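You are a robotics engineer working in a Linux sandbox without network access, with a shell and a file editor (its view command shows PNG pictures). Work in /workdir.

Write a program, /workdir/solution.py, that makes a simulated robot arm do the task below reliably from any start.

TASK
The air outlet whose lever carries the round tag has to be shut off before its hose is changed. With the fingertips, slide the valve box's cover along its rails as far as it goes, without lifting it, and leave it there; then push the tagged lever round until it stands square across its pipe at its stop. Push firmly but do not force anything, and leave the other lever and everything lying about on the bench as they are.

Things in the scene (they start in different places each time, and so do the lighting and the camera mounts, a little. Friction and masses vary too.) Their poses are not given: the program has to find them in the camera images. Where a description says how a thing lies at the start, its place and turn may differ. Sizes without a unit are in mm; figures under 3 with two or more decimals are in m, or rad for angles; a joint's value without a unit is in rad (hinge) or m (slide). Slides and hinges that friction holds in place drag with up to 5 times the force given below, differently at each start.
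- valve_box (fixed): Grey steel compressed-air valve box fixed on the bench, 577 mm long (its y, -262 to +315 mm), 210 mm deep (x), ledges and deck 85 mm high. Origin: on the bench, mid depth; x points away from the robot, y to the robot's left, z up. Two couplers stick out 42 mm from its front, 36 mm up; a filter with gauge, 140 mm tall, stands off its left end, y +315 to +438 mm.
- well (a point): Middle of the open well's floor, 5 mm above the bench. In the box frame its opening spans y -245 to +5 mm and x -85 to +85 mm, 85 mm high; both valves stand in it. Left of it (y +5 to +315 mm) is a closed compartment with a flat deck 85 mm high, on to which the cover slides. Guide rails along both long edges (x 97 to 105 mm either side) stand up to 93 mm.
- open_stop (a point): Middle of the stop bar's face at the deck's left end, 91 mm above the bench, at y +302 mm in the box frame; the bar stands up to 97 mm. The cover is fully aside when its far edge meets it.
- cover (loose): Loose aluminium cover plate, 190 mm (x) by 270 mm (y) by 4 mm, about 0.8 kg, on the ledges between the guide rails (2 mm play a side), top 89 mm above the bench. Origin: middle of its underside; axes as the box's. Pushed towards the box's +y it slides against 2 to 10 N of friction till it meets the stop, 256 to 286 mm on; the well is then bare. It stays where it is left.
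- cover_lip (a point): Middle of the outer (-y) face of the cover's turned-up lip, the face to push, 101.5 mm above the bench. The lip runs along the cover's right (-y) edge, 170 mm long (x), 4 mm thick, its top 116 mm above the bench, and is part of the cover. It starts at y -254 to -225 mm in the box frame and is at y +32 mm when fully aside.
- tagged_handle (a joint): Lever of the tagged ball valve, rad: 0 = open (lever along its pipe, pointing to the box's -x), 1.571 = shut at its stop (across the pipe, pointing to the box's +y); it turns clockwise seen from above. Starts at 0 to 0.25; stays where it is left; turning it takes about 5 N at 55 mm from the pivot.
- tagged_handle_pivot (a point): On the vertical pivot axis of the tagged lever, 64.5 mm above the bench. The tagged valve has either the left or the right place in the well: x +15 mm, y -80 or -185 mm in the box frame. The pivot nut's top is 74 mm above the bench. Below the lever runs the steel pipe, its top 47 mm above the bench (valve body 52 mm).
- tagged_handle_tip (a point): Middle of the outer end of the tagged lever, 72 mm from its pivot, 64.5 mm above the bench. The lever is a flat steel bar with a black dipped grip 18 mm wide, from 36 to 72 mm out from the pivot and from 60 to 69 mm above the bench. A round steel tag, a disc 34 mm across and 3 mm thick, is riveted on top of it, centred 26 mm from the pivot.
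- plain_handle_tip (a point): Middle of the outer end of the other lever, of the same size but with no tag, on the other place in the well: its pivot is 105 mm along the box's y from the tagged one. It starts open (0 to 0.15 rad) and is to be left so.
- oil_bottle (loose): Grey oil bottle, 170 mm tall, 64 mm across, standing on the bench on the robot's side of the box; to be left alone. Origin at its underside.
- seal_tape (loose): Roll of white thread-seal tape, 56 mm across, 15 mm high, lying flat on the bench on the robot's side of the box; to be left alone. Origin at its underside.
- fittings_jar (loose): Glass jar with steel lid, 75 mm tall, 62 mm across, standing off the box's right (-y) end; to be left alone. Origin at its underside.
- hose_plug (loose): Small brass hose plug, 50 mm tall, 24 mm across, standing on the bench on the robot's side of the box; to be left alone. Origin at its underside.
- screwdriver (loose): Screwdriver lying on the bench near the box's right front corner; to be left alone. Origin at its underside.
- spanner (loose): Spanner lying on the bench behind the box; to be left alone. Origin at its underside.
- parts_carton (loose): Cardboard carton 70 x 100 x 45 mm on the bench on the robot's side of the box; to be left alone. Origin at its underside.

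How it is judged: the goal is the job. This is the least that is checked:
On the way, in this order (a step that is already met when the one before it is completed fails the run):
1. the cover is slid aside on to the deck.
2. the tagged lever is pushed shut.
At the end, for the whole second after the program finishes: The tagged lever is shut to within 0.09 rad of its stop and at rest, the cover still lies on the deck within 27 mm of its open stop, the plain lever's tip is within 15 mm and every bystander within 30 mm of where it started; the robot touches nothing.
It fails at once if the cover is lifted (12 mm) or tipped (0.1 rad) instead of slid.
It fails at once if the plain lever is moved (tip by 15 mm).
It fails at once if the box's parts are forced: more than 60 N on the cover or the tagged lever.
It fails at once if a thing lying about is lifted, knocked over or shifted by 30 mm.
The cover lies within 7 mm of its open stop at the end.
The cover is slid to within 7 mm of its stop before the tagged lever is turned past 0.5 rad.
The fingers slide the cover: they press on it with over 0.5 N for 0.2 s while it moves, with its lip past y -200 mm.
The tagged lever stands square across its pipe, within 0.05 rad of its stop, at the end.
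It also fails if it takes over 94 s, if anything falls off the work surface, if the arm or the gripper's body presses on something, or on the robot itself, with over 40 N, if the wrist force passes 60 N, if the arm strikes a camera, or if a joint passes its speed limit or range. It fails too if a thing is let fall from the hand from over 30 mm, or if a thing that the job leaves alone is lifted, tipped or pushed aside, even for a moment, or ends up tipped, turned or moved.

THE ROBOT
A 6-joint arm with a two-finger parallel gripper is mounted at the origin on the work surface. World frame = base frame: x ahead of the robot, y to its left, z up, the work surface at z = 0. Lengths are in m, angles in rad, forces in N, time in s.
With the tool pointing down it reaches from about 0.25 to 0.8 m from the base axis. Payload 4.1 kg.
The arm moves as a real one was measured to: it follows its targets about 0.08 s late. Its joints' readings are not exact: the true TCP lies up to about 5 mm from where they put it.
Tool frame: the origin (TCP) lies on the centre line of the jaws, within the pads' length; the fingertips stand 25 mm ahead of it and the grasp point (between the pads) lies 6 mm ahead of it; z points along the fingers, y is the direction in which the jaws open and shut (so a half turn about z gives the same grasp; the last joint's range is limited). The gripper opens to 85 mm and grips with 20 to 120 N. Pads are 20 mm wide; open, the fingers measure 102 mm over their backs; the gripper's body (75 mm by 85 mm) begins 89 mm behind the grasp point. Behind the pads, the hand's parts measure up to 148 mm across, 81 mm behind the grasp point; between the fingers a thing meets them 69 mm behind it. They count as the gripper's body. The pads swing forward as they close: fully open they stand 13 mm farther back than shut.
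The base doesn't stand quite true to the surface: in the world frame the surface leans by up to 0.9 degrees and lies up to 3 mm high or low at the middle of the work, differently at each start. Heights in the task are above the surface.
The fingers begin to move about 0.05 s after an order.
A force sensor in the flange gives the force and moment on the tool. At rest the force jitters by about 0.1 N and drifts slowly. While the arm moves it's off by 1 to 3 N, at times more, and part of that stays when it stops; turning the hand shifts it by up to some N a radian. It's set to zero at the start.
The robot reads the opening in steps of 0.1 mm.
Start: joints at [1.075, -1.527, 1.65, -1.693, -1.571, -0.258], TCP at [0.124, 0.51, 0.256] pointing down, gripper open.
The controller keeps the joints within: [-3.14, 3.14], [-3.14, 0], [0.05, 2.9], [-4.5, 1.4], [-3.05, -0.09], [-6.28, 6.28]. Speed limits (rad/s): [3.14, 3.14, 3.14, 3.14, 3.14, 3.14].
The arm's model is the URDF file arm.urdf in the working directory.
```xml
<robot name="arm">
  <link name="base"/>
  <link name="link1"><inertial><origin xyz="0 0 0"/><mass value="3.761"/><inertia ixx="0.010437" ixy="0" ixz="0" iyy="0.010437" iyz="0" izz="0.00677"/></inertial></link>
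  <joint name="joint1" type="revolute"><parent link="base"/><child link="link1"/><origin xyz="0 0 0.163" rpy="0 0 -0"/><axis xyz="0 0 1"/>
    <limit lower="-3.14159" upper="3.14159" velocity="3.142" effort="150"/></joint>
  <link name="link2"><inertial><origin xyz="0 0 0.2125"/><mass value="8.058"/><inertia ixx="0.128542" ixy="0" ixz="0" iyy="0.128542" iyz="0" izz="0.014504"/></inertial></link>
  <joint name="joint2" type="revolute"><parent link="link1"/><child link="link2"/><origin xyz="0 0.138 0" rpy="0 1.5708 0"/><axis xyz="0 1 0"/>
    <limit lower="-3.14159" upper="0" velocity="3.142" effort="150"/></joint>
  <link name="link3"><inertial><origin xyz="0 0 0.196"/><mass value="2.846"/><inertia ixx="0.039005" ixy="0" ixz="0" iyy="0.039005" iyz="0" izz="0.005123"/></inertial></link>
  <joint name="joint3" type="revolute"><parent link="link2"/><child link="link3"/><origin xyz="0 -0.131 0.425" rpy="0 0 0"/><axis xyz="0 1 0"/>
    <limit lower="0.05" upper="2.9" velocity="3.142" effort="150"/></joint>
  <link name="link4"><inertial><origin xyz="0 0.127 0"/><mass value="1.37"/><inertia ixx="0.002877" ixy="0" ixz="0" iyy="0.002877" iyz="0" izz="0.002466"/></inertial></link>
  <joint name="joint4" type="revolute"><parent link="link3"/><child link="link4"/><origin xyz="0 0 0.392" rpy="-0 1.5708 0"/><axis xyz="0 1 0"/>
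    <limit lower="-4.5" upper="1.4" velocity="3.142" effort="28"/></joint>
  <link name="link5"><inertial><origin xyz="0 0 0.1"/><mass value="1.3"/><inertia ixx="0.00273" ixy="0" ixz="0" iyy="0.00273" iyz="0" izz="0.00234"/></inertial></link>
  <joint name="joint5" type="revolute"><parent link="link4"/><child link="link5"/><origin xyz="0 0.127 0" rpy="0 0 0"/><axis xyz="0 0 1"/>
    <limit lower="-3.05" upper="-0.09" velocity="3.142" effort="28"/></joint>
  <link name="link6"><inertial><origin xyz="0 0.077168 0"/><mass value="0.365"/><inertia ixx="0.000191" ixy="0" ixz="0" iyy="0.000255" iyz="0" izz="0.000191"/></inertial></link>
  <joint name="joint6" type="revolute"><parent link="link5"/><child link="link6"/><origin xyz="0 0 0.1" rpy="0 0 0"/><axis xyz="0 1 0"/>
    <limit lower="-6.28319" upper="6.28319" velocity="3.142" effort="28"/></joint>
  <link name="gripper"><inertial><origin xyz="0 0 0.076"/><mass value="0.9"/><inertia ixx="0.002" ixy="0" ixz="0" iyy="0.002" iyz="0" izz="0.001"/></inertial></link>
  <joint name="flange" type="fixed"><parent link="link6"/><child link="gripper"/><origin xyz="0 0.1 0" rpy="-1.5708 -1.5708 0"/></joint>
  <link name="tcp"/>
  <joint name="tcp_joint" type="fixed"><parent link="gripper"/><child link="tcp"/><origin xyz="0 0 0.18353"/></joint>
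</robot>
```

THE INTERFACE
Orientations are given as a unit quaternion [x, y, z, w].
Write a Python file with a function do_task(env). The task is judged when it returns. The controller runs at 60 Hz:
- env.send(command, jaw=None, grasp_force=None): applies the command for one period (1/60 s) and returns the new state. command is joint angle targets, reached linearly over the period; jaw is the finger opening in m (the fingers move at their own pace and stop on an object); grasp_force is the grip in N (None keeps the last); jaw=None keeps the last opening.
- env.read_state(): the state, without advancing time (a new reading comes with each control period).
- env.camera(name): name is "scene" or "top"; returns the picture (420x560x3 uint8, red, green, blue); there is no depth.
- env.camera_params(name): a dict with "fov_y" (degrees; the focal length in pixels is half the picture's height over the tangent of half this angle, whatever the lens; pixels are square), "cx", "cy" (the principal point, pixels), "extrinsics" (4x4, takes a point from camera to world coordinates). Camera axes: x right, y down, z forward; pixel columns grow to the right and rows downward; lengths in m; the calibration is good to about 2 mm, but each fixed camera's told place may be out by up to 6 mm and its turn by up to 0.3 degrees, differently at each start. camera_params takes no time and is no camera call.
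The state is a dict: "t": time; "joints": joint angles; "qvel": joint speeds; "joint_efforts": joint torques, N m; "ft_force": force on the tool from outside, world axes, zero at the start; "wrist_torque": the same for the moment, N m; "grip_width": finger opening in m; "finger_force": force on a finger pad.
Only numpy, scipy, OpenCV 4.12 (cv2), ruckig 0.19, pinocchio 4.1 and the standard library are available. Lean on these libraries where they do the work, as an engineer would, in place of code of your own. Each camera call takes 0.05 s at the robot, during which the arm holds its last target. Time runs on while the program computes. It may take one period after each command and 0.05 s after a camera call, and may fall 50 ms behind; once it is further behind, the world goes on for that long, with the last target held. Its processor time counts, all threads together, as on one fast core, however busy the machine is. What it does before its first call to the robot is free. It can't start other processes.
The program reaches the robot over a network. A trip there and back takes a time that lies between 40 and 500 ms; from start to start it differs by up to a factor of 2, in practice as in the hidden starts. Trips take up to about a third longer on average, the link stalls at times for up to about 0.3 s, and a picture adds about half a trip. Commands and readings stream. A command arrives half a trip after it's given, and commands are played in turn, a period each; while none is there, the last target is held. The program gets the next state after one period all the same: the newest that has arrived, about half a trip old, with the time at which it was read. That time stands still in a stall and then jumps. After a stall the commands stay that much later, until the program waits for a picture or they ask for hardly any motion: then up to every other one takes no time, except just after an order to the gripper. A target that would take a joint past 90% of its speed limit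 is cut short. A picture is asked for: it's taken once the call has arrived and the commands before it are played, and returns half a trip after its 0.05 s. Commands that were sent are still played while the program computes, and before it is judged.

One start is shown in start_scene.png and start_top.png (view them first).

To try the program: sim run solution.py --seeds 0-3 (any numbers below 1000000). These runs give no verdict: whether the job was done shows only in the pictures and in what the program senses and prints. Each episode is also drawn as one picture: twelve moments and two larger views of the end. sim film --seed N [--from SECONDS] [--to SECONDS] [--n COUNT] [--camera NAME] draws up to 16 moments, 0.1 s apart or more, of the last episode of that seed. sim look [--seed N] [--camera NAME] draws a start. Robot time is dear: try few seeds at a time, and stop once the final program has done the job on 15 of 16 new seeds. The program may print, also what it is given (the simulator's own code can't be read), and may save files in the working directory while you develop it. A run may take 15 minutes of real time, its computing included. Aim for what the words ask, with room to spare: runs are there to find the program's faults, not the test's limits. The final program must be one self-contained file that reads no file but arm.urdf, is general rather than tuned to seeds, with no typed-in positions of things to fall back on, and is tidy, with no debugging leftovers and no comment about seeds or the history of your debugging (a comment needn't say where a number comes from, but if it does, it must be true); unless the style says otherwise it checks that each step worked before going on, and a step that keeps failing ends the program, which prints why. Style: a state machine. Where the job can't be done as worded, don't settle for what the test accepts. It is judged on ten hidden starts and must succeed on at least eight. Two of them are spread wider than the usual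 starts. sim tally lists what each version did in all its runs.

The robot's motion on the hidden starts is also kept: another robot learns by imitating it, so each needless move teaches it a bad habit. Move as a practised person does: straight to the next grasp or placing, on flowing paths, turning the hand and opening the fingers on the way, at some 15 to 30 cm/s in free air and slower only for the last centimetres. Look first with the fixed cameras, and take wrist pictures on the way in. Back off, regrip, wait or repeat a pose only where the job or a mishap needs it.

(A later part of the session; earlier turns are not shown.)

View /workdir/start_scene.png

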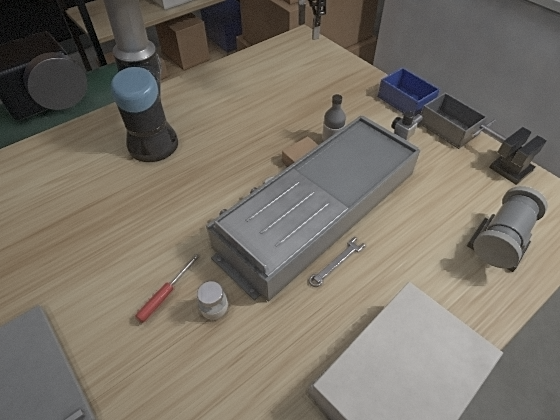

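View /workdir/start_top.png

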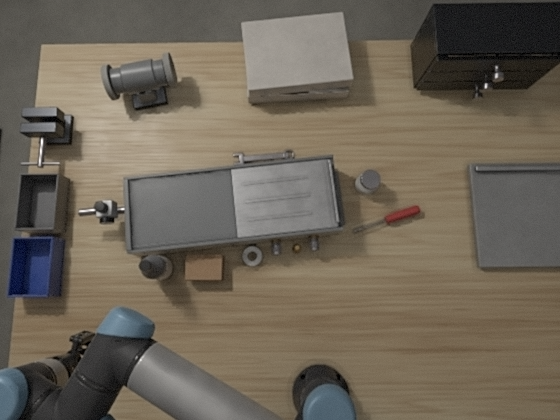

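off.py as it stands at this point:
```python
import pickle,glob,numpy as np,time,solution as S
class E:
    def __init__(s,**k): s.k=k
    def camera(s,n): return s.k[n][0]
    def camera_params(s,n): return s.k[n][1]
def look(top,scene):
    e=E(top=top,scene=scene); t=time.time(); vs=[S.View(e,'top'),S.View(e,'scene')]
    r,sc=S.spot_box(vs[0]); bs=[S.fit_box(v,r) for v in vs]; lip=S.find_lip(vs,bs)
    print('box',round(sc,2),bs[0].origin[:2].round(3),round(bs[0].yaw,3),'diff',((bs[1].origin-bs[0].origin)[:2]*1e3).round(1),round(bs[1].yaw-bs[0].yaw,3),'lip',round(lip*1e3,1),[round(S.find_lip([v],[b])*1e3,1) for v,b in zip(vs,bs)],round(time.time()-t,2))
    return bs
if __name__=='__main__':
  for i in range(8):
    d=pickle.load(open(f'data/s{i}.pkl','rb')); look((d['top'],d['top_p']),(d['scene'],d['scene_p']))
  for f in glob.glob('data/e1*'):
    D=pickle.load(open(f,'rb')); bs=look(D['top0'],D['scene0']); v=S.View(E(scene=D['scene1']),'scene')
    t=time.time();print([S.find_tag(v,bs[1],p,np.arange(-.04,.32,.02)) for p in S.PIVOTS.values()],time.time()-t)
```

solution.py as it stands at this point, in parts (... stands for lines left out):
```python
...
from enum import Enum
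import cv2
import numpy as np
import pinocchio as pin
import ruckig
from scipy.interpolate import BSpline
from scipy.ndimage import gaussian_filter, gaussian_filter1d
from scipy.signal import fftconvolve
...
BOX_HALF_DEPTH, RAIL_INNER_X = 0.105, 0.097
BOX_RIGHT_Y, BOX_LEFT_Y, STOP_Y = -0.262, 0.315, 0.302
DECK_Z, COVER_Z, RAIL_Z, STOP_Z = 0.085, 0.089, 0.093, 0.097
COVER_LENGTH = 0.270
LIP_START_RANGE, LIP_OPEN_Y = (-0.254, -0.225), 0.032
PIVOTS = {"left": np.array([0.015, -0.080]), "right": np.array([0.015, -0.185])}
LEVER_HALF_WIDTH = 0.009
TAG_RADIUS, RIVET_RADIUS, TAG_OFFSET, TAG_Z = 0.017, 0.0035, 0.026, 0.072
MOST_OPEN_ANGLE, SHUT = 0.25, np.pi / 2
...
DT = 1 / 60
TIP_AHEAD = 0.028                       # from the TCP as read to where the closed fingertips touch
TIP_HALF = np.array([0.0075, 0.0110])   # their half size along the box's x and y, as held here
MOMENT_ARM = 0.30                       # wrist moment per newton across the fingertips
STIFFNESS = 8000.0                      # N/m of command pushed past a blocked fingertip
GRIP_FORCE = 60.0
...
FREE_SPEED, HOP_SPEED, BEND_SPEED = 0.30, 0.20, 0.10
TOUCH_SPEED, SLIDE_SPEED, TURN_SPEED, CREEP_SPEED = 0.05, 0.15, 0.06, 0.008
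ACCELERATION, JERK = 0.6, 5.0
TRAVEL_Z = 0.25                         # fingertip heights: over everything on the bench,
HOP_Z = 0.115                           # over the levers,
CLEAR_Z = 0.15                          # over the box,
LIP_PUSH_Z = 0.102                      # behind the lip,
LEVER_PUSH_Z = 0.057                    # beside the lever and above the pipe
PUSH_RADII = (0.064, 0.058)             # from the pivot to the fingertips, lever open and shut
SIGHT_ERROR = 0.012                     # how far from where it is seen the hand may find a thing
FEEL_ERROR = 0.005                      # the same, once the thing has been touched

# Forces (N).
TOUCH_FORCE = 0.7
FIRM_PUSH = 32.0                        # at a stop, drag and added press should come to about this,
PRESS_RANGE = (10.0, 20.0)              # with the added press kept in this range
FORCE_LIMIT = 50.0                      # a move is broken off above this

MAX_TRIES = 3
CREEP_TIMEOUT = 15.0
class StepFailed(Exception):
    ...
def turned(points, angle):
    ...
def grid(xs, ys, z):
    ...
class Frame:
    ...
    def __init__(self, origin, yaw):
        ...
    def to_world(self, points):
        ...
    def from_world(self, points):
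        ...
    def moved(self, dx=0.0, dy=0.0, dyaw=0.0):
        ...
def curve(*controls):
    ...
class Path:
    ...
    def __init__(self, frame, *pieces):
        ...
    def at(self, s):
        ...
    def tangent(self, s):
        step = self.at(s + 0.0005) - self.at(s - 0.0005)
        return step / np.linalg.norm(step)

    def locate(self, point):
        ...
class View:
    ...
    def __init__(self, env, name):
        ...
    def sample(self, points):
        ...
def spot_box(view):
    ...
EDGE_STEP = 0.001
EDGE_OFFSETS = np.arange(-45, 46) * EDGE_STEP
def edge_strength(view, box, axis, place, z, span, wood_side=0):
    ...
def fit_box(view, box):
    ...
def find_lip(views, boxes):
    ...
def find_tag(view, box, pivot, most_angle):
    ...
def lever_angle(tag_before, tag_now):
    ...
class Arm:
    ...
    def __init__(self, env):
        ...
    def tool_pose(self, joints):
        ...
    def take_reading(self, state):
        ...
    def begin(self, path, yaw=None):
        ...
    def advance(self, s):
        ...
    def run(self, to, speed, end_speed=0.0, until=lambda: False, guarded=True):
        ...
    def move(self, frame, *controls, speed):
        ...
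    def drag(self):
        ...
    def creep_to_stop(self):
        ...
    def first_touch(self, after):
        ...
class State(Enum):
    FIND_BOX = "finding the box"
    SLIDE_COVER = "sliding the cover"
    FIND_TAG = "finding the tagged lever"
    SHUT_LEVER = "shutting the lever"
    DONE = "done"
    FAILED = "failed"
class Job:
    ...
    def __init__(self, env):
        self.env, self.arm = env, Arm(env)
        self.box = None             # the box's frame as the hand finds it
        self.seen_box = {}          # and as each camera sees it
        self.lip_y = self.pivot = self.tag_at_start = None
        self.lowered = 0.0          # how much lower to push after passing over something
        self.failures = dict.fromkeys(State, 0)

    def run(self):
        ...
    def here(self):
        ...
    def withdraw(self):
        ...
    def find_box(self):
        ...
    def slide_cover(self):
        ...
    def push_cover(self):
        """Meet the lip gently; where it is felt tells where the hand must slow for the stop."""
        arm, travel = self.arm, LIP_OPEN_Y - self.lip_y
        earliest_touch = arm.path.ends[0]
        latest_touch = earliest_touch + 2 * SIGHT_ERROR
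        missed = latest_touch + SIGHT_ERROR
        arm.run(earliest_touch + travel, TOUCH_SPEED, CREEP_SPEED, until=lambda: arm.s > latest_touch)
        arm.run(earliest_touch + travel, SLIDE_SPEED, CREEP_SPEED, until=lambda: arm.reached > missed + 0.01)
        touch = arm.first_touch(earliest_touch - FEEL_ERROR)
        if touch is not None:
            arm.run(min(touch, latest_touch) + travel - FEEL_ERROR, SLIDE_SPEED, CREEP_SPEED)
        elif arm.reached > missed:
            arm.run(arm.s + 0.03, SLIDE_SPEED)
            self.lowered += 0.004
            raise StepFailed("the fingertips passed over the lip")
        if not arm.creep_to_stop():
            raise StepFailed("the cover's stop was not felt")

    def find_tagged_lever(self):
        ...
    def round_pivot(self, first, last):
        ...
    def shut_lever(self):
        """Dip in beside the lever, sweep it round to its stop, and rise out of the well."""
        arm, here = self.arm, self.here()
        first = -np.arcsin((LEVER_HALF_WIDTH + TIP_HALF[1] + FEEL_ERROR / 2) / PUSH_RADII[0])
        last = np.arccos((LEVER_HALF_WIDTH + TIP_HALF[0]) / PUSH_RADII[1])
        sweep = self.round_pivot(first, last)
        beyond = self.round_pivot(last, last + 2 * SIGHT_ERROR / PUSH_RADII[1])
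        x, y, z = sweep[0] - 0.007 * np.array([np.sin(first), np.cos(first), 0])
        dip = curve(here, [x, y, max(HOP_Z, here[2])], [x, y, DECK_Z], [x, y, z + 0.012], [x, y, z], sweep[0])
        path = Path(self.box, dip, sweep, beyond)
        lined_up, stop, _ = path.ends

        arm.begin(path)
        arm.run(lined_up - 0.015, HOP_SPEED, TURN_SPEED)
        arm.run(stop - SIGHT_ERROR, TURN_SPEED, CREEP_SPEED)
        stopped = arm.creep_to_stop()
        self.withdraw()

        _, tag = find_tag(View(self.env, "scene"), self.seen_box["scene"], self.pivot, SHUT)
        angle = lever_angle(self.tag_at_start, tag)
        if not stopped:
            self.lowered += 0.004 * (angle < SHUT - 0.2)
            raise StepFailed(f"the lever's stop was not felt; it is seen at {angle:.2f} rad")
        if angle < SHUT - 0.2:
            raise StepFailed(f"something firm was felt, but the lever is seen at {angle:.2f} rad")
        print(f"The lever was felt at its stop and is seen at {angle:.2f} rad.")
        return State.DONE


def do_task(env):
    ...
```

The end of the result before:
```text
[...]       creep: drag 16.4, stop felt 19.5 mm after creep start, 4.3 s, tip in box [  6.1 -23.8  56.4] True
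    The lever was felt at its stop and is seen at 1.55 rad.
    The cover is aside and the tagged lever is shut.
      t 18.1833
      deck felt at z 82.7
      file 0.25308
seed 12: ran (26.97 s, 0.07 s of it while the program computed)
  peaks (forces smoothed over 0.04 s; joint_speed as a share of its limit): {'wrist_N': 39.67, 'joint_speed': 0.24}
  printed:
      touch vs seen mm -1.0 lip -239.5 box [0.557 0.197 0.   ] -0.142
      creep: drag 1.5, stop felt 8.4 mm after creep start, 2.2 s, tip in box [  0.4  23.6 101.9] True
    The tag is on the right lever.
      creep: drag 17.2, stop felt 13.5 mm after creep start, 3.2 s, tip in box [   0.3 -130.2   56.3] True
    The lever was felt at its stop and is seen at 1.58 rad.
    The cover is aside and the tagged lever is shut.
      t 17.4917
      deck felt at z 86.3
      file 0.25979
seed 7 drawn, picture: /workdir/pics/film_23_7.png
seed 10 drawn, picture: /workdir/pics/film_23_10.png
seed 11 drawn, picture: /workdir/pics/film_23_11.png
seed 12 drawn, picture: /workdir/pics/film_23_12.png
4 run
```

```bash
cd /workdir; cat > an4.py <<'E'
import pickle,glob,numpy as np,solution as S
np.set_printoptions(suppress=True,linewidth=220,precision=2)
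for f in sorted(glob.glob('data/r_*')):
    D=pickle.load(open(f,'rb')); L=D['log']; L=L[L[:,0]==2]; B=S.Frame(*D['box'])
    T=S.turned(np.cross([0,0,-1],L[:,11:14])/.3,-B.yaw)[:,1]; P=B.from_world(L[:,5:8])
    i=np.argmax((P[:,2]<.1035)&(T>.7)); print(f,T[i-24:i+16:1].round(1))
E
python an4.py
(cat solution.py; echo PROBE=False; sed 's/^    try:$/    j.lowered=-0.021; j.failures[State.FIND_TAG]=1\n    try:/' wrap.py; echo "MAX_TRIES=4") > dev_fault.py; sim run dev_fault.py --seeds 3
```

```text
data/r_0.24302.pkl [ 0.2  0.2  0.3  0.3  0.4  0.3  0.3  0.2  0.1  0.1 -0.  -0.  -0.1 -0.1 -0.1 -0.   0.   0.  -0.   0.   0.   0.   0.   0.   3.6  3.6  1.6  1.8  1.6  1.7  1.7  1.7  1.7  1.7  1.8  1.8  1.9  1.9  1.9  1.9]
data/r_0.25308.pkl [-0.1 -0.1 -0.1 -0.  -0.  -0.   0.   0.   0.   0.1  0.1  0.   0.   0.   0.   0.1  0.   0.   0.   0.   0.   0.   0.   0.   0.8  1.5  0.8  1.2  1.   1.1  1.   1.   1.   1.   1.1  1.1  1.2  1.3  1.4  1.5]
data/r_0.25948.pkl [ 0.2  0.2  0.1  0.   0.  -0.  -0.   0.   0.   0.   0.1  0.1  0.1  0.1  0.1  0.1  0.1  0.1  0.1  0.1  0.1  0.1  0.1  0.   6.2  0.7  1.5  1.5  1.4  1.4  1.4  1.4  1.4  1.4  1.4  1.5  1.4  1.5  1.5  1.6]
data/r_0.25979.pkl [ 0.1  0.1 -0.  -0.1 -0.2 -0.1 -0.1 -0.1 -0.1 -0.1 -0.  -0.  -0.1 -0.1 -0.1 -0.1 -0.1 -0.  -0.1 -0.  -0.1  0.  -0.  -0.   2.1  1.2  2.1  1.6  1.6  1.6  1.6  1.6  1.7  1.6  1.6  1.6  1.6  1.6  1.6  1.7]
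data/r_0.26043.pkl [ 0.3  0.3  0.3  0.2  0.2  0.1 -0.  -0.1 -0.1 -0.  -0.  -0.  -0.  -0.1 -0.3 -0.3  0.   0.1  0.1  0.1  0.1  0.1  0.1  0.   5.4  0.4  1.3  1.4  1.1  1.2  1.2  1.2  1.2  1.2  1.2  1.3  1.2  1.3  1.3  1.3]
data/r_0.26452.pkl [0.3 0.2 0.2 0.2 0.2 0.1 0.2 0.2 0.3 0.2 0.3 0.2 0.2 0.3 0.3 0.3 0.3 0.2 0.2 0.2 0.3 0.3 0.3 0.4 6.5 0.7 1.5 1.6 1.2 1.2 1.4 1.4 1.4 1.4 1.4 1.4 1.4 1.4 1.6 1.5]
data/r_0.26580.pkl [ 0.2  0.1 -0.  -0.  -0.1 -0.  -0.   0.  -0.  -0.   0.   0.   0.1  0.1  0.1  0.   0.   0.   0.   0.1  0.1  0.1  0.1  0.1  2.2  2.2  2.2  2.2  2.1  2.2  2.1  2.1  2.2  2.2  2.2  2.2  2.2  2.1  2.2  2.3]
data/r_0.27607.pkl [ 0.4  0.4  0.4  0.4  0.3  0.3  0.3  0.2  0.1  0.  -0.1 -0.  -0.  -0.  -0.   0.   0.   0.1  0.   0.   0.1  0.1  0.1  0.4  0.7  2.4  2.4  1.2  1.6  1.3  1.3  1.4  1.3  1.3  1.3  1.3  1.3  1.3  1.3  1.3]
data/r_0.29011.pkl [-0.1 -0.   0.   0.   0.   0.   0.   0.   0.   0.   0.   0.1  0.1  0.   0.   0.   0.   0.   0.   0.   0.1  0.1  0.1  0.1  5.5  0.7  1.5  1.4  1.3  1.4  1.4  1.5  1.5  1.6  1.7  1.8  1.9  2.   2.   2.1]
data/r_0.30278.pkl [ 0.2  0.2  0.2 -0.5 -0.5 -0.4 -0.3 -0.2 -0.1 -0.1 -0.1  0.  -0.  -0.  -0.  -0.  -0.   0.2  0.4  0.3  0.3  0.  -0.   0.   6.1  0.6  1.4  1.8  1.8  1.4  1.6  1.5  1.5  1.5  1.5  1.5  1.5  1.5  1.5  1.5]
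data/r_0.30410.pkl [ 0.2  0.1  0.1  0.   0.  -0.  -0.  -0.   0.1  0.   0.   0.   0.   0.1  0.1  0.1  0.1  0.1  0.   0.1  0.1  0.1  0.1  0.1  6.6  0.8  1.2  1.7  1.5  1.5  1.5  1.5  1.5  1.5  1.5  1.5  1.5  1.6  1.6  1.6]
seed 3: ran (19.55 s, 0.12 s of it while the program computed)
  peaks (forces smoothed over 0.04 s; joint_speed as a share of its limit): {'wrist_N': 2.53, 'joint_speed': 0.3}
  printed:
    /workdir/dev_fault.py:111: RuntimeWarning: invalid value encountered in divide
      return step / np.linalg.norm(step)
      touch vs seen mm None lip -232.5 box [0.521 0.083 0.   ] 0.039
    Try 1 at sliding the cover failed: the fingertips passed over the lip.
      touch vs seen mm None lip -232.5 box [0.521 0.083 0.   ] 0.039
    Try 2 at sliding the cover failed: the fingertips passed over the lip.
      touch vs seen mm None lip -232.5 box [0.521 0.083 0.   ] 0.039
    Try 3 at sliding the cover failed: the fingertips passed over the lip.
      touch vs seen mm None lip -232.5 box [0.521 0.083 0.   ] 0.039
    Try 4 at sliding the cover failed: the fingertips passed over the lip.
    Giving up: sliding the cover keeps failing.
      t 17.8583
      file 0.25948
seed 3 drawn, picture: /workdir/pics/film_24_3.png
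1 run
```

```bash
cd /workdir; python - <<'E'
s=open('solution.py').read()
def rep(a,b):
    global s
    assert s.count(a)==1,a
    s=s.replace(a,b)
rep('''        step = self.at(s + 0.0005)''','''        s = np.clip(s, 0.0, self.arc[-1])
        step = self.at(s + 0.0005)''')
rep('TOUCH_FORCE = 0.7','TOUCH_FORCE = 0.5')
rep('[-15:]','[-30:]')
rep('self.lowered += 0.004\n','self.lowered += RETRY_DROP\n')
rep('''            self.lowered += 0.004 * (angle < SHUT - 0.2)
''','''            if not seen_shut:
                self.lowered += RETRY_DROP
''')
rep('''        if angle < SHUT - 0.2:
''','''        if not seen_shut:
''')
rep('''        if not stopped:
''','''        seen_shut = angle > SHUT - 0.2
        if not stopped:
''')
rep('PUSH_RADII = (','RETRY_DROP = 0.005                      # how much lower to try after passing over a thing\nPUSH_RADII = (')
rep("self.lowered = 0.0          # how much lower to push after passing over something","self.lowered = 0.0")
open('solution.py','w').write(s)
E
(cat solution.py; echo PROBE=False; sed 's/^    try:$/    j.lowered=-0.013; j.failures[State.FIND_TAG]=1\n    try:/' wrap.py) > dev_fault.py; sim run dev_fault.py --seeds 3
```

```text
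seed 3: ran (36.58 s, 0.12 s of it while the program computed)
  peaks (forces smoothed over 0.04 s; joint_speed as a share of its limit): {'wrist_N': 29.11, 'joint_speed': 0.29}
  printed:
      touch vs seen mm None lip -232.5 box [0.521 0.083 0.   ] 0.039
    Try 1 at sliding the cover failed: the fingertips passed over the lip.
      touch vs seen mm 0.8 lip -232.5 box [0.521 0.083 0.   ] 0.039
      creep: drag 1.9, stop felt 5.7 mm after creep start, 1.6 s, tip in box [1.000e-01 2.270e+01 1.102e+02] True
    The tag is on the right lever.
      creep: drag 0.1, stop felt 33.8 mm after creep start, 6.3 s, tip in box [  20.1 -127.2   65. ] False
    Try 1 at shutting the lever failed: the lever's stop was not felt; it is seen at 0.29 rad.
      creep: drag 7.6, stop felt 11.3 mm after creep start, 2.3 s, tip in box [  -2.  -130.2   59.8] True
    The lever was felt at its stop and is seen at 1.55 rad.
    The cover is aside and the tagged lever is shut.
      t 34.6833
      file 0.25948
seed 3 drawn, picture: /workdir/pics/film_25_3.png
1 run
```

View /workdir/pics/film_25_3.png

```bash
cd /workdir; python - <<'E'
import pickle,numpy as np,solution as S
from off import E,look
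D=pickle.load(open('data/r_0.25948.pkl','rb'));P=D['pics'];bs=look(P[0][1:],P[1][1:])
v=S.View(E(top=P[3][1:]),'top');print(P[3][0],[S.find_tag(v,bs[0],q,.25) for q in S.PIVOTS.values()])
E
cat solution.py
```

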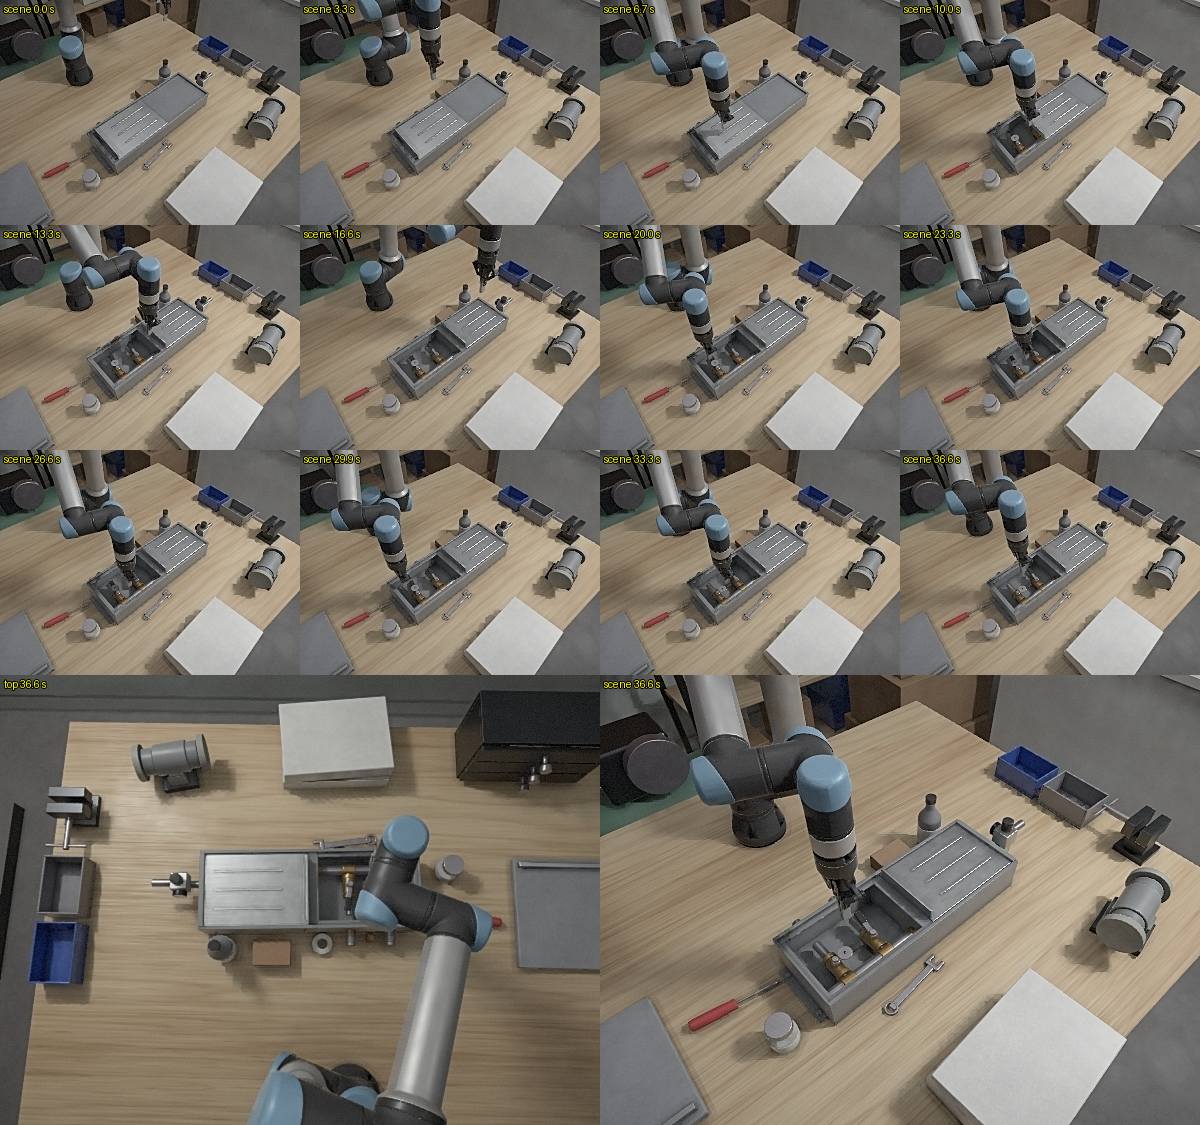

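```text
box 0.58 [0.52  0.082] 0.041 diff [2.  1.1] -0.006 lip -232.5 [np.float64(-232.5), np.float64(-234.5)] 0.59
top [(np.float64(0.34304746714909035), array([-0.023,  0.003])), (np.float64(0.8106227774842292), array([-0.027,  0.004]))]
"""Slide the valve box's cover aside, then push the tagged lever shut, with closed fingertips.

The fixed cameras place the box to about a centimetre; both stops are found by feel. Readings
arrive late, so near a stop the command may lead the last known fingertip position only by as
much as the arm's springiness turns into a moderate force.
"""
from enum import Enum

import cv2
import numpy as np
import pinocchio as pin
import ruckig
from scipy.interpolate import BSpline
from scipy.ndimage import gaussian_filter, gaussian_filter1d
from scipy.signal import fftconvolve

# The box, in its own frame (m, rad).
BOX_HALF_DEPTH, RAIL_INNER_X = 0.105, 0.097
BOX_RIGHT_Y, BOX_LEFT_Y, STOP_Y = -0.262, 0.315, 0.302
DECK_Z, COVER_Z, RAIL_Z, STOP_Z = 0.085, 0.089, 0.093, 0.097
COVER_LENGTH = 0.270
LIP_START_RANGE, LIP_OPEN_Y = (-0.254, -0.225), 0.032
PIVOTS = {"left": np.array([0.015, -0.080]), "right": np.array([0.015, -0.185])}
LEVER_HALF_WIDTH = 0.009
TAG_RADIUS, RIVET_RADIUS, TAG_OFFSET, TAG_Z = 0.017, 0.0035, 0.026, 0.072
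MOST_OPEN_ANGLE, SHUT = 0.25, np.pi / 2

# The robot.
DT = 1 / 60
TIP_AHEAD = 0.028                       # from the TCP as read to where the closed fingertips touch
TIP_HALF = np.array([0.0075, 0.0110])   # their half size along the box's x and y, as held here
MOMENT_ARM = 0.30                       # wrist moment per newton across the fingertips
STIFFNESS = 8000.0                      # N/m of command pushed past a blocked fingertip
GRIP_FORCE = 60.0

# The motion.
FREE_SPEED, HOP_SPEED, BEND_SPEED = 0.30, 0.20, 0.10
TOUCH_SPEED, SLIDE_SPEED, TURN_SPEED, CREEP_SPEED = 0.05, 0.15, 0.06, 0.008
ACCELERATION, JERK = 0.6, 5.0
TRAVEL_Z = 0.25                         # fingertip heights: over everything on the bench,
HOP_Z = 0.115                           # over the levers,
CLEAR_Z = 0.15                          # over the box,
LIP_PUSH_Z = 0.102                      # behind the lip,
LEVER_PUSH_Z = 0.057                    # beside the lever and above the pipe
RETRY_DROP = 0.005                      # how much lower to try after passing over a thing
PUSH_RADII = (0.064, 0.058)             # from the pivot to the fingertips, lever open and shut
SIGHT_ERROR = 0.012                     # how far from where it is seen the hand may find a thing
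FEEL_ERROR = 0.005                      # the same, once the thing has been touched

# Forces (N).
TOUCH_FORCE = 0.5
FIRM_PUSH = 32.0                        # at a stop, drag and added press should come to about this,
PRESS_RANGE = (10.0, 20.0)              # with the added press kept in this range
FORCE_LIMIT = 50.0                      # a move is broken off above this

MAX_TRIES = 3
CREEP_TIMEOUT = 15.0


class StepFailed(Exception):
    """A step did not have the effect it should have had."""


# ---------------------------------------------------------------------------- geometry

def turned(points, angle):
    c, s = np.cos(angle), np.sin(angle)
    return np.asarray(points, float) @ np.array([[c, s, 0], [-s, c, 0], [0, 0, 1]])


def grid(xs, ys, z):
    x, y = np.meshgrid(xs, ys, indexing="ij")
    return np.stack([x, y, np.full_like(x, z)], axis=-1)


class Frame:
    """A pose on the bench."""

    def __init__(self, origin, yaw):
        self.origin, self.yaw = np.asarray(origin, float), float(yaw)

    def to_world(self, points):
        return turned(points, self.yaw) + self.origin

    def from_world(self, points):
        return turned(points - self.origin, -self.yaw)

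    def moved(self, dx=0.0, dy=0.0, dyaw=0.0):
        return Frame(self.to_world([dx, dy, 0.0]), self.yaw + dyaw)


def curve(*controls):
    """Points on a smooth curve from the first control point to the last."""
    degree = min(3, len(controls) - 1)
    knots = np.r_[[0] * degree, np.linspace(0, 1, len(controls) - degree + 1), [1] * degree]
    return BSpline(knots, np.array(controls, float), degree)(np.linspace(0, 1, 500))


class Path:
    """Pieces of fingertip path, given in a frame, joined and measured by arc length."""

    def __init__(self, frame, *pieces):
        self.points = frame.to_world(np.vstack([pieces[0]] + [p[1:] for p in pieces[1:]]))
        self.arc = np.r_[0, np.cumsum(np.linalg.norm(np.diff(self.points, axis=0), axis=1))]
        self.ends = self.arc[np.cumsum([len(p) - 1 for p in pieces])]

    def at(self, s):
        return np.array([np.interp(s, self.arc, column) for column in self.points.T])

    def tangent(self, s):
        s = np.clip(s, 0.0, self.arc[-1])
        step = self.at(s + 0.0005) - self.at(s - 0.0005)
        return step / np.linalg.norm(step)

    def locate(self, point):
        """Arc length of the place on the path that is nearest to a point."""
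        i = np.argmin(np.sum((self.points - point) ** 2, axis=1))
        return self.arc[i] + (point - self.points[i]) @ self.tangent(self.arc[i])


# ---------------------------------------------------------------------------- vision

class View:
    """One picture, as log brightness and as warmth: the wood is warm, the box is grey."""

    def __init__(self, env, name):
        rgb = env.camera(name).astype(np.float32) + 8
        params = env.camera_params(name)
        self.layers = np.dstack([np.log(rgb.mean(axis=2)), np.log(rgb[..., 0] / rgb[..., 2])])
        self.focal = rgb.shape[0] / 2 / np.tan(np.radians(params["fov_y"]) / 2)
        self.centre = np.array([params["cx"], params["cy"]])
        pose = np.asarray(params["extrinsics"])
        self.rotation, self.position = pose[:3, :3], pose[:3, 3]

    def sample(self, points):
        """Both layers at a grid of world points."""
        rays = (points - self.position) @ self.rotation
        pixels = (rays[..., :2] / rays[..., 2:] * self.focal + self.centre).astype(np.float32)
        return cv2.remap(self.layers, pixels, None, cv2.INTER_CUBIC, borderMode=cv2.BORDER_REPLICATE)


def spot_box(view):
    """Rough pose of the best box-sized grey patch with wood round it, and how well it matches."""
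    step, rim = 0.005, 0.03
    bench = grid(np.arange(0.05, 1.05, step), np.arange(-0.65, 0.85, step), COVER_Z)
    warmth = gaussian_filter(view.sample(bench)[..., 1], 0.7)
    grey = np.clip(1 - warmth / np.percentile(warmth, 70), 0, 0.8).astype(np.float32)
    rows, columns = 60, 70
    patch = grid(np.arange(-rows, rows + 1) * step, np.arange(-columns, columns + 1) * step, 0.0)
    half_size = [BOX_HALF_DEPTH, (BOX_LEFT_Y - BOX_RIGHT_Y) / 2]
    best_score, best = -np.inf, None
    for yaw in np.arange(-0.77, 0.78, 0.035):
        distance = (np.abs(turned(patch, -yaw)[..., :2]) - half_size).max(axis=-1)
        inside, around = distance < 0, (distance >= 0) & (distance < rim)
        template = (inside / inside.sum() - around / around.sum()).astype(np.float32)
        _, score, _, (j, i) = cv2.minMaxLoc(cv2.matchTemplate(grey, template, cv2.TM_CCORR))
        if score > best_score:
            best_score, best = score, Frame(bench[i + rows, j + columns] * [1, 1, 0], yaw)
    return best.moved(dy=-(BOX_LEFT_Y + BOX_RIGHT_Y) / 2), best_score


EDGE_STEP = 0.001
EDGE_OFFSETS = np.arange(-45, 46) * EDGE_STEP


def edge_strength(view, box, axis, place, z, span, wood_side=0):
    """How strongly an edge shows at each offset from its expected place, stretch by stretch.

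    The edge lies at `place` on the box's `axis` (0 or 1) and covers `span` of the other axis.
    `wood_side` (+1 or -1) tells on which side the bench shows behind it, if on any.
    Returns the strengths (offsets x stretches) and the middles of the stretches.
    """
    stretches, samples = round((span[1] - span[0]) / 0.04), 12
    along, across = np.linspace(*span, stretches * samples), place + EDGE_OFFSETS
    points = grid(across, along, z) if axis == 0 else grid(along, across, z).swapaxes(0, 1)
    profile = view.sample(box.to_world(points)).reshape(len(across), stretches, samples, 2).mean(axis=2)
    slope = gaussian_filter1d(profile, 1.2, axis=0, order=1)
    strength = np.tanh(np.abs(slope[..., 0]) / 0.06)
    if wood_side:
        strength = 0.5 * strength + 2 * np.tanh(np.maximum(wood_side * slope[..., 1], 0) / 0.05)
    return strength, along.reshape(stretches, samples).mean(axis=1)


def fit_box(view, box):
    """Refine the box's pose on its rails and ends as one camera sees them."""
    reach = 0.03
    rail, deck, end = (-0.25, 0.295), (0.06, 0.295), (-0.095, 0.095)
    shifts, turns = np.meshgrid(np.arange(-reach, reach, 0.0005), np.arange(-0.05, 0.05, 0.002))
    shifts, turns = shifts.ravel(), turns.ravel()
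    for _ in range(2):
        camera = box.from_world(view.position)
        far = -np.sign(camera[0])
        edges = [edge_strength(view, box, 0, far * BOX_HALF_DEPTH, RAIL_Z, rail, far),
                 edge_strength(view, box, 0, far * RAIL_INNER_X, RAIL_Z, rail),
                 edge_strength(view, box, 0, far * RAIL_INNER_X, DECK_Z, deck),
                 edge_strength(view, box, 0, -far * RAIL_INNER_X, RAIL_Z, rail),
                 edge_strength(view, box, 0, -far * BOX_HALF_DEPTH, RAIL_Z, rail)]
        strength, y = (np.hstack(part) for part in zip(*edges))
        rows = np.rint((shifts[:, None] - turns[:, None] * y - EDGE_OFFSETS[0]) / EDGE_STEP).astype(int)
        best = np.argmax(strength[rows.clip(0, len(strength) - 1), np.arange(len(y))].sum(axis=1))
        box = box.moved(dx=shifts[best], dyaw=turns[best])

        edges = [edge_strength(view, box, 1, BOX_LEFT_Y, STOP_Z, end, 1),
                 edge_strength(view, box, 1, STOP_Y, STOP_Z, end),
                 edge_strength(view, box, 1, STOP_Y, DECK_Z, end),
                 edge_strength(view, box, 1, BOX_RIGHT_Y, COVER_Z, end, -int(camera[1] > BOX_RIGHT_Y))]
        strength = sum(s.sum(axis=1) for s, _ in edges) * (np.abs(EDGE_OFFSETS) < reach)
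        box = box.moved(dy=EDGE_OFFSETS[np.argmax(strength)])
    return box


def find_lip(views, boxes):
    """The y of the closed cover's lip in the box, from the cover's edge on the deck."""
    middle, slack = np.mean(LIP_START_RANGE), np.ptp(LIP_START_RANGE) / 2 + 0.01
    strength = sum(edge_strength(view, box, 1, middle + COVER_LENGTH, COVER_Z, (-0.08, 0.08))[0].sum(axis=1)
                   for view, box in zip(views, boxes))
    strength = gaussian_filter1d(strength, 1.0) * (np.abs(EDGE_OFFSETS) < slack)
    return middle + EDGE_OFFSETS[np.argmax(strength)]


def find_tag(view, box, pivot, most_angle):
    """Look for the tag on a lever turned by 0 to `most_angle`.

    Returns how well the best place matches the disc's rim and rivet (at most 1), and that place.
    """
    step, slack = 0.001, 0.013
    offsets = np.arange(-70, 71) * step
    picture = view.sample(box.to_world(grid(pivot[0] + offsets, pivot[1] + offsets, TAG_Z)))[..., 0]
    slope = gaussian_filter(picture, 1.2, order=(1, 0)) + 1j * gaussian_filter(picture, 1.2, order=(0, 1))
    # Doubling the edges' angles makes a light disc and a dark one match alike.
    edges = np.tanh(np.abs(slope) / 0.04) * np.exp(2j * np.angle(slope))

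    places = offsets[:, None] + 1j * offsets
    disc = places[50:-50, 50:-50]
    rim, rivet = (np.exp(-((np.abs(disc) - r) / step) ** 2) for r in (TAG_RADIUS, RIVET_RADIUS))
    template = (0.75 * rim / rim.sum() + 0.25 * rivet / rivet.sum()) * np.exp(-2j * np.angle(disc))
    match = fftconvolve(edges, template, mode="same").real

    track = -TAG_OFFSET * np.exp(-1j * np.linspace(0, most_angle, 20))
    match[np.abs(places[..., None] - track).min(axis=-1) > slack] = -1
    best = np.unravel_index(np.argmax(match), match.shape)
    return match[best], np.array([places[best].real, places[best].imag])


def lever_angle(tag_before, tag_now):
    """The lever's angle, from the chord its tag has covered; this needs no exact pivot."""
    dx, dy = tag_now - tag_before
    half_turn = np.arcsin(min(1.0, np.hypot(dx, dy) / (2 * TAG_OFFSET)))
    mean_angle = np.clip(np.arctan2(dx, dy), half_turn, half_turn + MOST_OPEN_ANGLE)
    return mean_angle + half_turn


# ---------------------------------------------------------------------------- the arm

class Arm:
    """Moves the closed fingertips, pointing down, along paths, and feels what they push."""

    def __init__(self, env):
        self.env = env
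        self.model = pin.buildModelFromUrdf("arm.urdf")
        self.data = self.model.createData()
        self.tcp = self.model.getFrameId("tcp")
        state = env.read_state()
        self.joints = np.array(state["joints"], float)
        self.take_reading(state)
        self.target = self.tip
        jaw_axis = self.tool_pose(self.joints).rotation[:, 1]
        self.yaw = np.arctan2(jaw_axis[1], jaw_axis[0])

    def tool_pose(self, joints):
        pin.framesForwardKinematics(self.model, self.data, np.asarray(joints, float))
        return self.data.oMf[self.tcp].copy()

    def take_reading(self, state):
        """Keep the fingertips' place and the level force that they exert.

        The force is taken from the wrist moment, which motion disturbs less than the force reading.
        """
        self.tip = self.tool_pose(state["joints"]).act(np.array([0, 0, TIP_AHEAD]))
        self.force = np.cross([0, 0, -1.0], state["wrist_torque"]) / MOMENT_ARM
        self.load = np.linalg.norm(state["ft_force"])

    def begin(self, path, yaw=None):
        """Take up a path; the jaws' axis turns to `yaw`, or its opposite, on the first piece."""
        self.path, self.s, self.speed, self.acceleration = path, 0.0, 0.0, 0.0
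        self.first_yaw = self.yaw
        self.turn = 0.0 if yaw is None else (yaw - self.yaw + np.pi / 2) % np.pi - np.pi / 2
        self.reached, self.push, self.felt = 0.0, 0.0, []

    def advance(self, s):
        """Command a place on the path for one period; note where the hand is and how it pushes."""
        share = min(1.0, s / (0.85 * self.path.ends[0]))
        self.s, self.target = s, self.path.at(s)
        self.yaw = self.first_yaw + self.turn * share ** 2 * (3 - 2 * share)
        c, n = np.cos(self.yaw), np.sin(self.yaw)
        rotation = np.array([[-n, c, 0], [c, n, 0], [0, 0, -1.0]])
        for _ in range(2):
            pose = self.tool_pose(self.joints)
            error = np.r_[self.target + [0, 0, TIP_AHEAD] - pose.translation, pin.log3(rotation @ pose.rotation.T)]
            jacobian = pin.computeFrameJacobian(self.model, self.data, self.joints, self.tcp, pin.LOCAL_WORLD_ALIGNED)
            self.joints = self.joints + np.linalg.solve(jacobian, error)
        self.take_reading(self.env.send(self.joints, jaw=0.0, grasp_force=GRIP_FORCE))
        self.reached = self.path.locate(self.tip)
        self.push = self.force @ self.path.tangent(self.reached)
        self.felt.append((self.reached, self.push))

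    def run(self, to, speed, end_speed=0.0, until=lambda: False, guarded=True):
        """Go on to arc length `to`, arriving at `end_speed`; return earlier once `until()` holds."""
        if to <= self.s:
            return
        goal = ruckig.InputParameter(1)
        goal.current_position, goal.target_position = [self.s], [to]
        goal.current_velocity, goal.target_velocity = [self.speed], [end_speed]
        goal.current_acceleration = [self.acceleration]
        goal.max_velocity, goal.max_acceleration, goal.max_jerk = [speed], [ACCELERATION], [JERK]
        timing = ruckig.Trajectory(1)
        ruckig.Ruckig(1).calculate(goal, timing)
        for t in np.arange(DT, timing.duration + DT, DT):
            if until():
                return
            (s,), (self.speed,), (self.acceleration,) = timing.at_time(t)
            self.advance(s)
            if guarded and self.load > FORCE_LIMIT:
                raise StepFailed(f"the hand met {self.load:.0f} N on its way")

    def move(self, frame, *controls, speed):
        """A free move from the present target through control points given in a frame."""
        path = Path(frame, curve(frame.from_world(self.target), *controls))
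        self.begin(path)
        self.run(path.ends[-1], speed, guarded=False)

    def drag(self):
        """The force that the last centimetres of pushing took."""
        reached, force = np.array(self.felt).T
        return max(0.0, np.median(force[reached > reached[-1] - 0.02]))

    def creep_to_stop(self):
        """Push on slowly until something firm is felt; False if the path ends first."""
        start, drag = self.s, self.drag()
        press = np.clip(FIRM_PUSH - drag, *PRESS_RANGE)
        firm, most = drag + press / 2, drag + press
        for _ in range(round(CREEP_TIMEOUT / DT)):
            if self.push > firm and self.reached > start - SIGHT_ERROR:
                return True
            if self.s >= self.path.ends[-1]:
                break
            room = max(self.reached, start - drag / STIFFNESS) + most / STIFFNESS - self.s
            self.advance(self.s + DT * np.clip(room / 0.06, 0.0, CREEP_SPEED))
        return False

    def first_touch(self, after):
        """Arc length at which the fingertips, free until `after`, began to push; None if they didn't."""
        reached, force = np.array(self.felt).T
        free = np.median(force[reached <= after][-30:])
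        pushing = (force - free > TOUCH_FORCE) & (reached > after)
        goes_on = np.convolve(pushing, np.ones(12))[11:] >= 4
        onsets = np.flatnonzero(pushing & goes_on)
        return reached[onsets[0] - 1] if len(onsets) else None


# ---------------------------------------------------------------------------- the job

class State(Enum):
    FIND_BOX = "finding the box"
    SLIDE_COVER = "sliding the cover"
    FIND_TAG = "finding the tagged lever"
    SHUT_LEVER = "shutting the lever"
    DONE = "done"
    FAILED = "failed"


class Job:
    """Each state's handler checks its own result and returns the next state, or raises StepFailed."""

    def __init__(self, env):
        self.env, self.arm = env, Arm(env)
        self.box = None             # the box's frame as the hand finds it
        self.seen_box = {}          # and as each camera sees it
        self.lip_y = self.pivot = self.tag_at_start = None
        self.lowered = 0.0
        self.failures = dict.fromkeys(State, 0)

    def run(self):
        handlers = {State.FIND_BOX: self.find_box, State.SLIDE_COVER: self.slide_cover,
                    State.FIND_TAG: self.find_tagged_lever, State.SHUT_LEVER: self.shut_lever}
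        state = State.FIND_BOX
        while state in handlers:
            try:
                state = handlers[state]()
            except StepFailed as reason:
                self.failures[state] += 1
                print(f"Try {self.failures[state]} at {state.value} failed: {reason}.")
                if state in (State.SLIDE_COVER, State.SHUT_LEVER):
                    self.withdraw()
                if self.failures[state] == MAX_TRIES:
                    print(f"Giving up: {state.value} keeps failing.")
                    state = State.FAILED
        if state is State.DONE:
            print("The cover is aside and the tagged lever is shut.")

    def here(self):
        return self.box.from_world(self.arm.target)

    def withdraw(self):
        """Ease off whatever is being pushed and rise clear of the box."""
        arm = self.arm
        if self.here()[2] < CLEAR_Z - 0.001:
            x, y, z = self.box.from_world(arm.path.at(min(arm.s, arm.reached) - 0.008))
            arm.move(self.box, [x, y, z], [x, y, z + 0.01], [x, y, CLEAR_Z], speed=HOP_SPEED)

    def find_box(self):
        views = {name: View(self.env, name) for name in ("top", "scene")}
        rough, score = spot_box(views["top"])
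        if score < 0.3:
            raise StepFailed("nothing on the bench looks like the box")
        self.seen_box = {name: fit_box(view, rough) for name, view in views.items()}
        top, scene = self.seen_box.values()
        if np.linalg.norm(top.origin - scene.origin) > 0.035 or abs(top.yaw - scene.yaw) > 0.05:
            raise StepFailed("the cameras disagree about where the box is")
        self.box = Frame((top.origin + scene.origin) / 2, 0.7 * top.yaw + 0.3 * scene.yaw)
        self.lip_y = find_lip(views.values(), self.seen_box.values())
        return State.SLIDE_COVER

    def slide_cover(self):
        """Swing down behind the lip and push it along the rails to the stop, in one stroke."""
        arm, here = self.arm, self.here()
        z = LIP_PUSH_Z - self.lowered
        first_y = self.lip_y - TIP_HALF[1] - SIGHT_ERROR
        behind_y = first_y - 0.016
        last_y = LIP_OPEN_Y - TIP_HALF[1] + 2 * SIGHT_ERROR
        over = [[0, behind_y + 0.15, TRAVEL_Z]] if here[2] > CLEAR_Z + 0.01 else []
        swing = curve(here, *over, [0, behind_y, 0.18], [0, behind_y, z + 0.025], [0, behind_y, z], [0, first_y, z])
        path = Path(self.box, swing, curve([0, first_y, z], [0, last_y, z]))

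        arm.begin(path, self.box.yaw)
        arm.run(path.ends[0] - 0.03, FREE_SPEED, BEND_SPEED)
        arm.run(path.ends[0], BEND_SPEED, TOUCH_SPEED)
        try:
            self.push_cover()
        finally:
            if arm.push > TOUCH_FORCE and arm.reached > path.ends[0]:
                self.lip_y = self.box.from_world(arm.tip)[1] + TIP_HALF[1]
        if self.lip_y < LIP_OPEN_Y - 1.5 * SIGHT_ERROR:
            raise StepFailed("the cover stuck short of its stop")

        self.box = self.box.moved(dy=self.lip_y - LIP_OPEN_Y)
        arm.move(self.box, self.here() - [0, 0.02, 0], speed=HOP_SPEED)
        return State.FIND_TAG

    def push_cover(self):
        """Meet the lip gently; where it is felt tells where the hand must slow for the stop."""
        arm, travel = self.arm, LIP_OPEN_Y - self.lip_y
        earliest_touch = arm.path.ends[0]
        latest_touch = earliest_touch + 2 * SIGHT_ERROR
        missed = latest_touch + SIGHT_ERROR
        arm.run(earliest_touch + travel, TOUCH_SPEED, CREEP_SPEED, until=lambda: arm.s > latest_touch)
        arm.run(earliest_touch + travel, SLIDE_SPEED, CREEP_SPEED, until=lambda: arm.reached > missed + 0.01)
        touch = arm.first_touch(earliest_touch - FEEL_ERROR)
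        if touch is not None:
            arm.run(min(touch, latest_touch) + travel - FEEL_ERROR, SLIDE_SPEED, CREEP_SPEED)
        elif arm.reached > missed:
            arm.run(arm.s + 0.03, SLIDE_SPEED)
            self.lowered += RETRY_DROP
            raise StepFailed("the fingertips passed over the lip")
        if not arm.creep_to_stop():
            raise StepFailed("the cover's stop was not felt")

    def find_tagged_lever(self):
        """The scene camera sees past the hand; if that leaves doubt, make way for the top one."""
        cameras = ["scene"]
        if self.failures[State.FIND_TAG]:
            cameras.append("top")
            aside = np.array([0, BOX_LEFT_Y, TRAVEL_Z])
            if np.linalg.norm(self.here() - aside) > 0.01:
                self.arm.move(self.box, [*self.here()[:2], TRAVEL_Z], aside, speed=FREE_SPEED)
        views = {name: View(self.env, name) for name in cameras}
        found = {side: [find_tag(views[name], self.seen_box[name], pivot, MOST_OPEN_ANGLE) for name in cameras]
                 for side, pivot in PIVOTS.items()}
        scores = {side: max(score for score, _ in found[side]) for side in found}
        plain, tagged = sorted(scores, key=scores.get)
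        if scores[tagged] < 0.3 or scores[tagged] - scores[plain] < 0.15:
            raise StepFailed("neither lever clearly carries the tag")
        self.pivot, self.tag_at_start = PIVOTS[tagged], found[tagged][0][1]
        print(f"The tag is on the {tagged} lever.")
        return State.SHUT_LEVER

    def round_pivot(self, first, last):
        """The fingertips' arc round the tagged pivot, with angles counted as the lever's are.

        The hand keeps its heading, so the arc narrows to keep the pushing corner on the grip.
        """
        angles = np.linspace(first, last, 300)
        radii = np.interp(angles, [0.0, 0.8 * SHUT], PUSH_RADII)
        place = self.pivot + radii[:, None] * np.c_[-np.cos(angles), np.sin(angles)]
        return np.c_[place, np.full(len(angles), LEVER_PUSH_Z - self.lowered)]

    def shut_lever(self):
        """Dip in beside the lever, sweep it round to its stop, and rise out of the well."""
        arm, here = self.arm, self.here()
        first = -np.arcsin((LEVER_HALF_WIDTH + TIP_HALF[1] + FEEL_ERROR / 2) / PUSH_RADII[0])
        last = np.arccos((LEVER_HALF_WIDTH + TIP_HALF[0]) / PUSH_RADII[1])
        sweep = self.round_pivot(first, last)
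        beyond = self.round_pivot(last, last + 2 * SIGHT_ERROR / PUSH_RADII[1])
        x, y, z = sweep[0] - 0.007 * np.array([np.sin(first), np.cos(first), 0])
        dip = curve(here, [x, y, max(HOP_Z, here[2])], [x, y, DECK_Z], [x, y, z + 0.012], [x, y, z], sweep[0])
        path = Path(self.box, dip, sweep, beyond)
        lined_up, stop, _ = path.ends

        arm.begin(path)
        arm.run(lined_up - 0.015, HOP_SPEED, TURN_SPEED)
        arm.run(stop - SIGHT_ERROR, TURN_SPEED, CREEP_SPEED)
        stopped = arm.creep_to_stop()
        self.withdraw()

        _, tag = find_tag(View(self.env, "scene"), self.seen_box["scene"], self.pivot, SHUT)
        angle = lever_angle(self.tag_at_start, tag)
        seen_shut = angle > SHUT - 0.2
        if not stopped:
            if not seen_shut:
                self.lowered += RETRY_DROP
            raise StepFailed(f"the lever's stop was not felt; it is seen at {angle:.2f} rad")
        if not seen_shut:
            raise StepFailed(f"something firm was felt, but the lever is seen at {angle:.2f} rad")
        print(f"The lever was felt at its stop and is seen at {angle:.2f} rad.")
        return State.DONE


def do_task(env):
    Job(env).run()
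```

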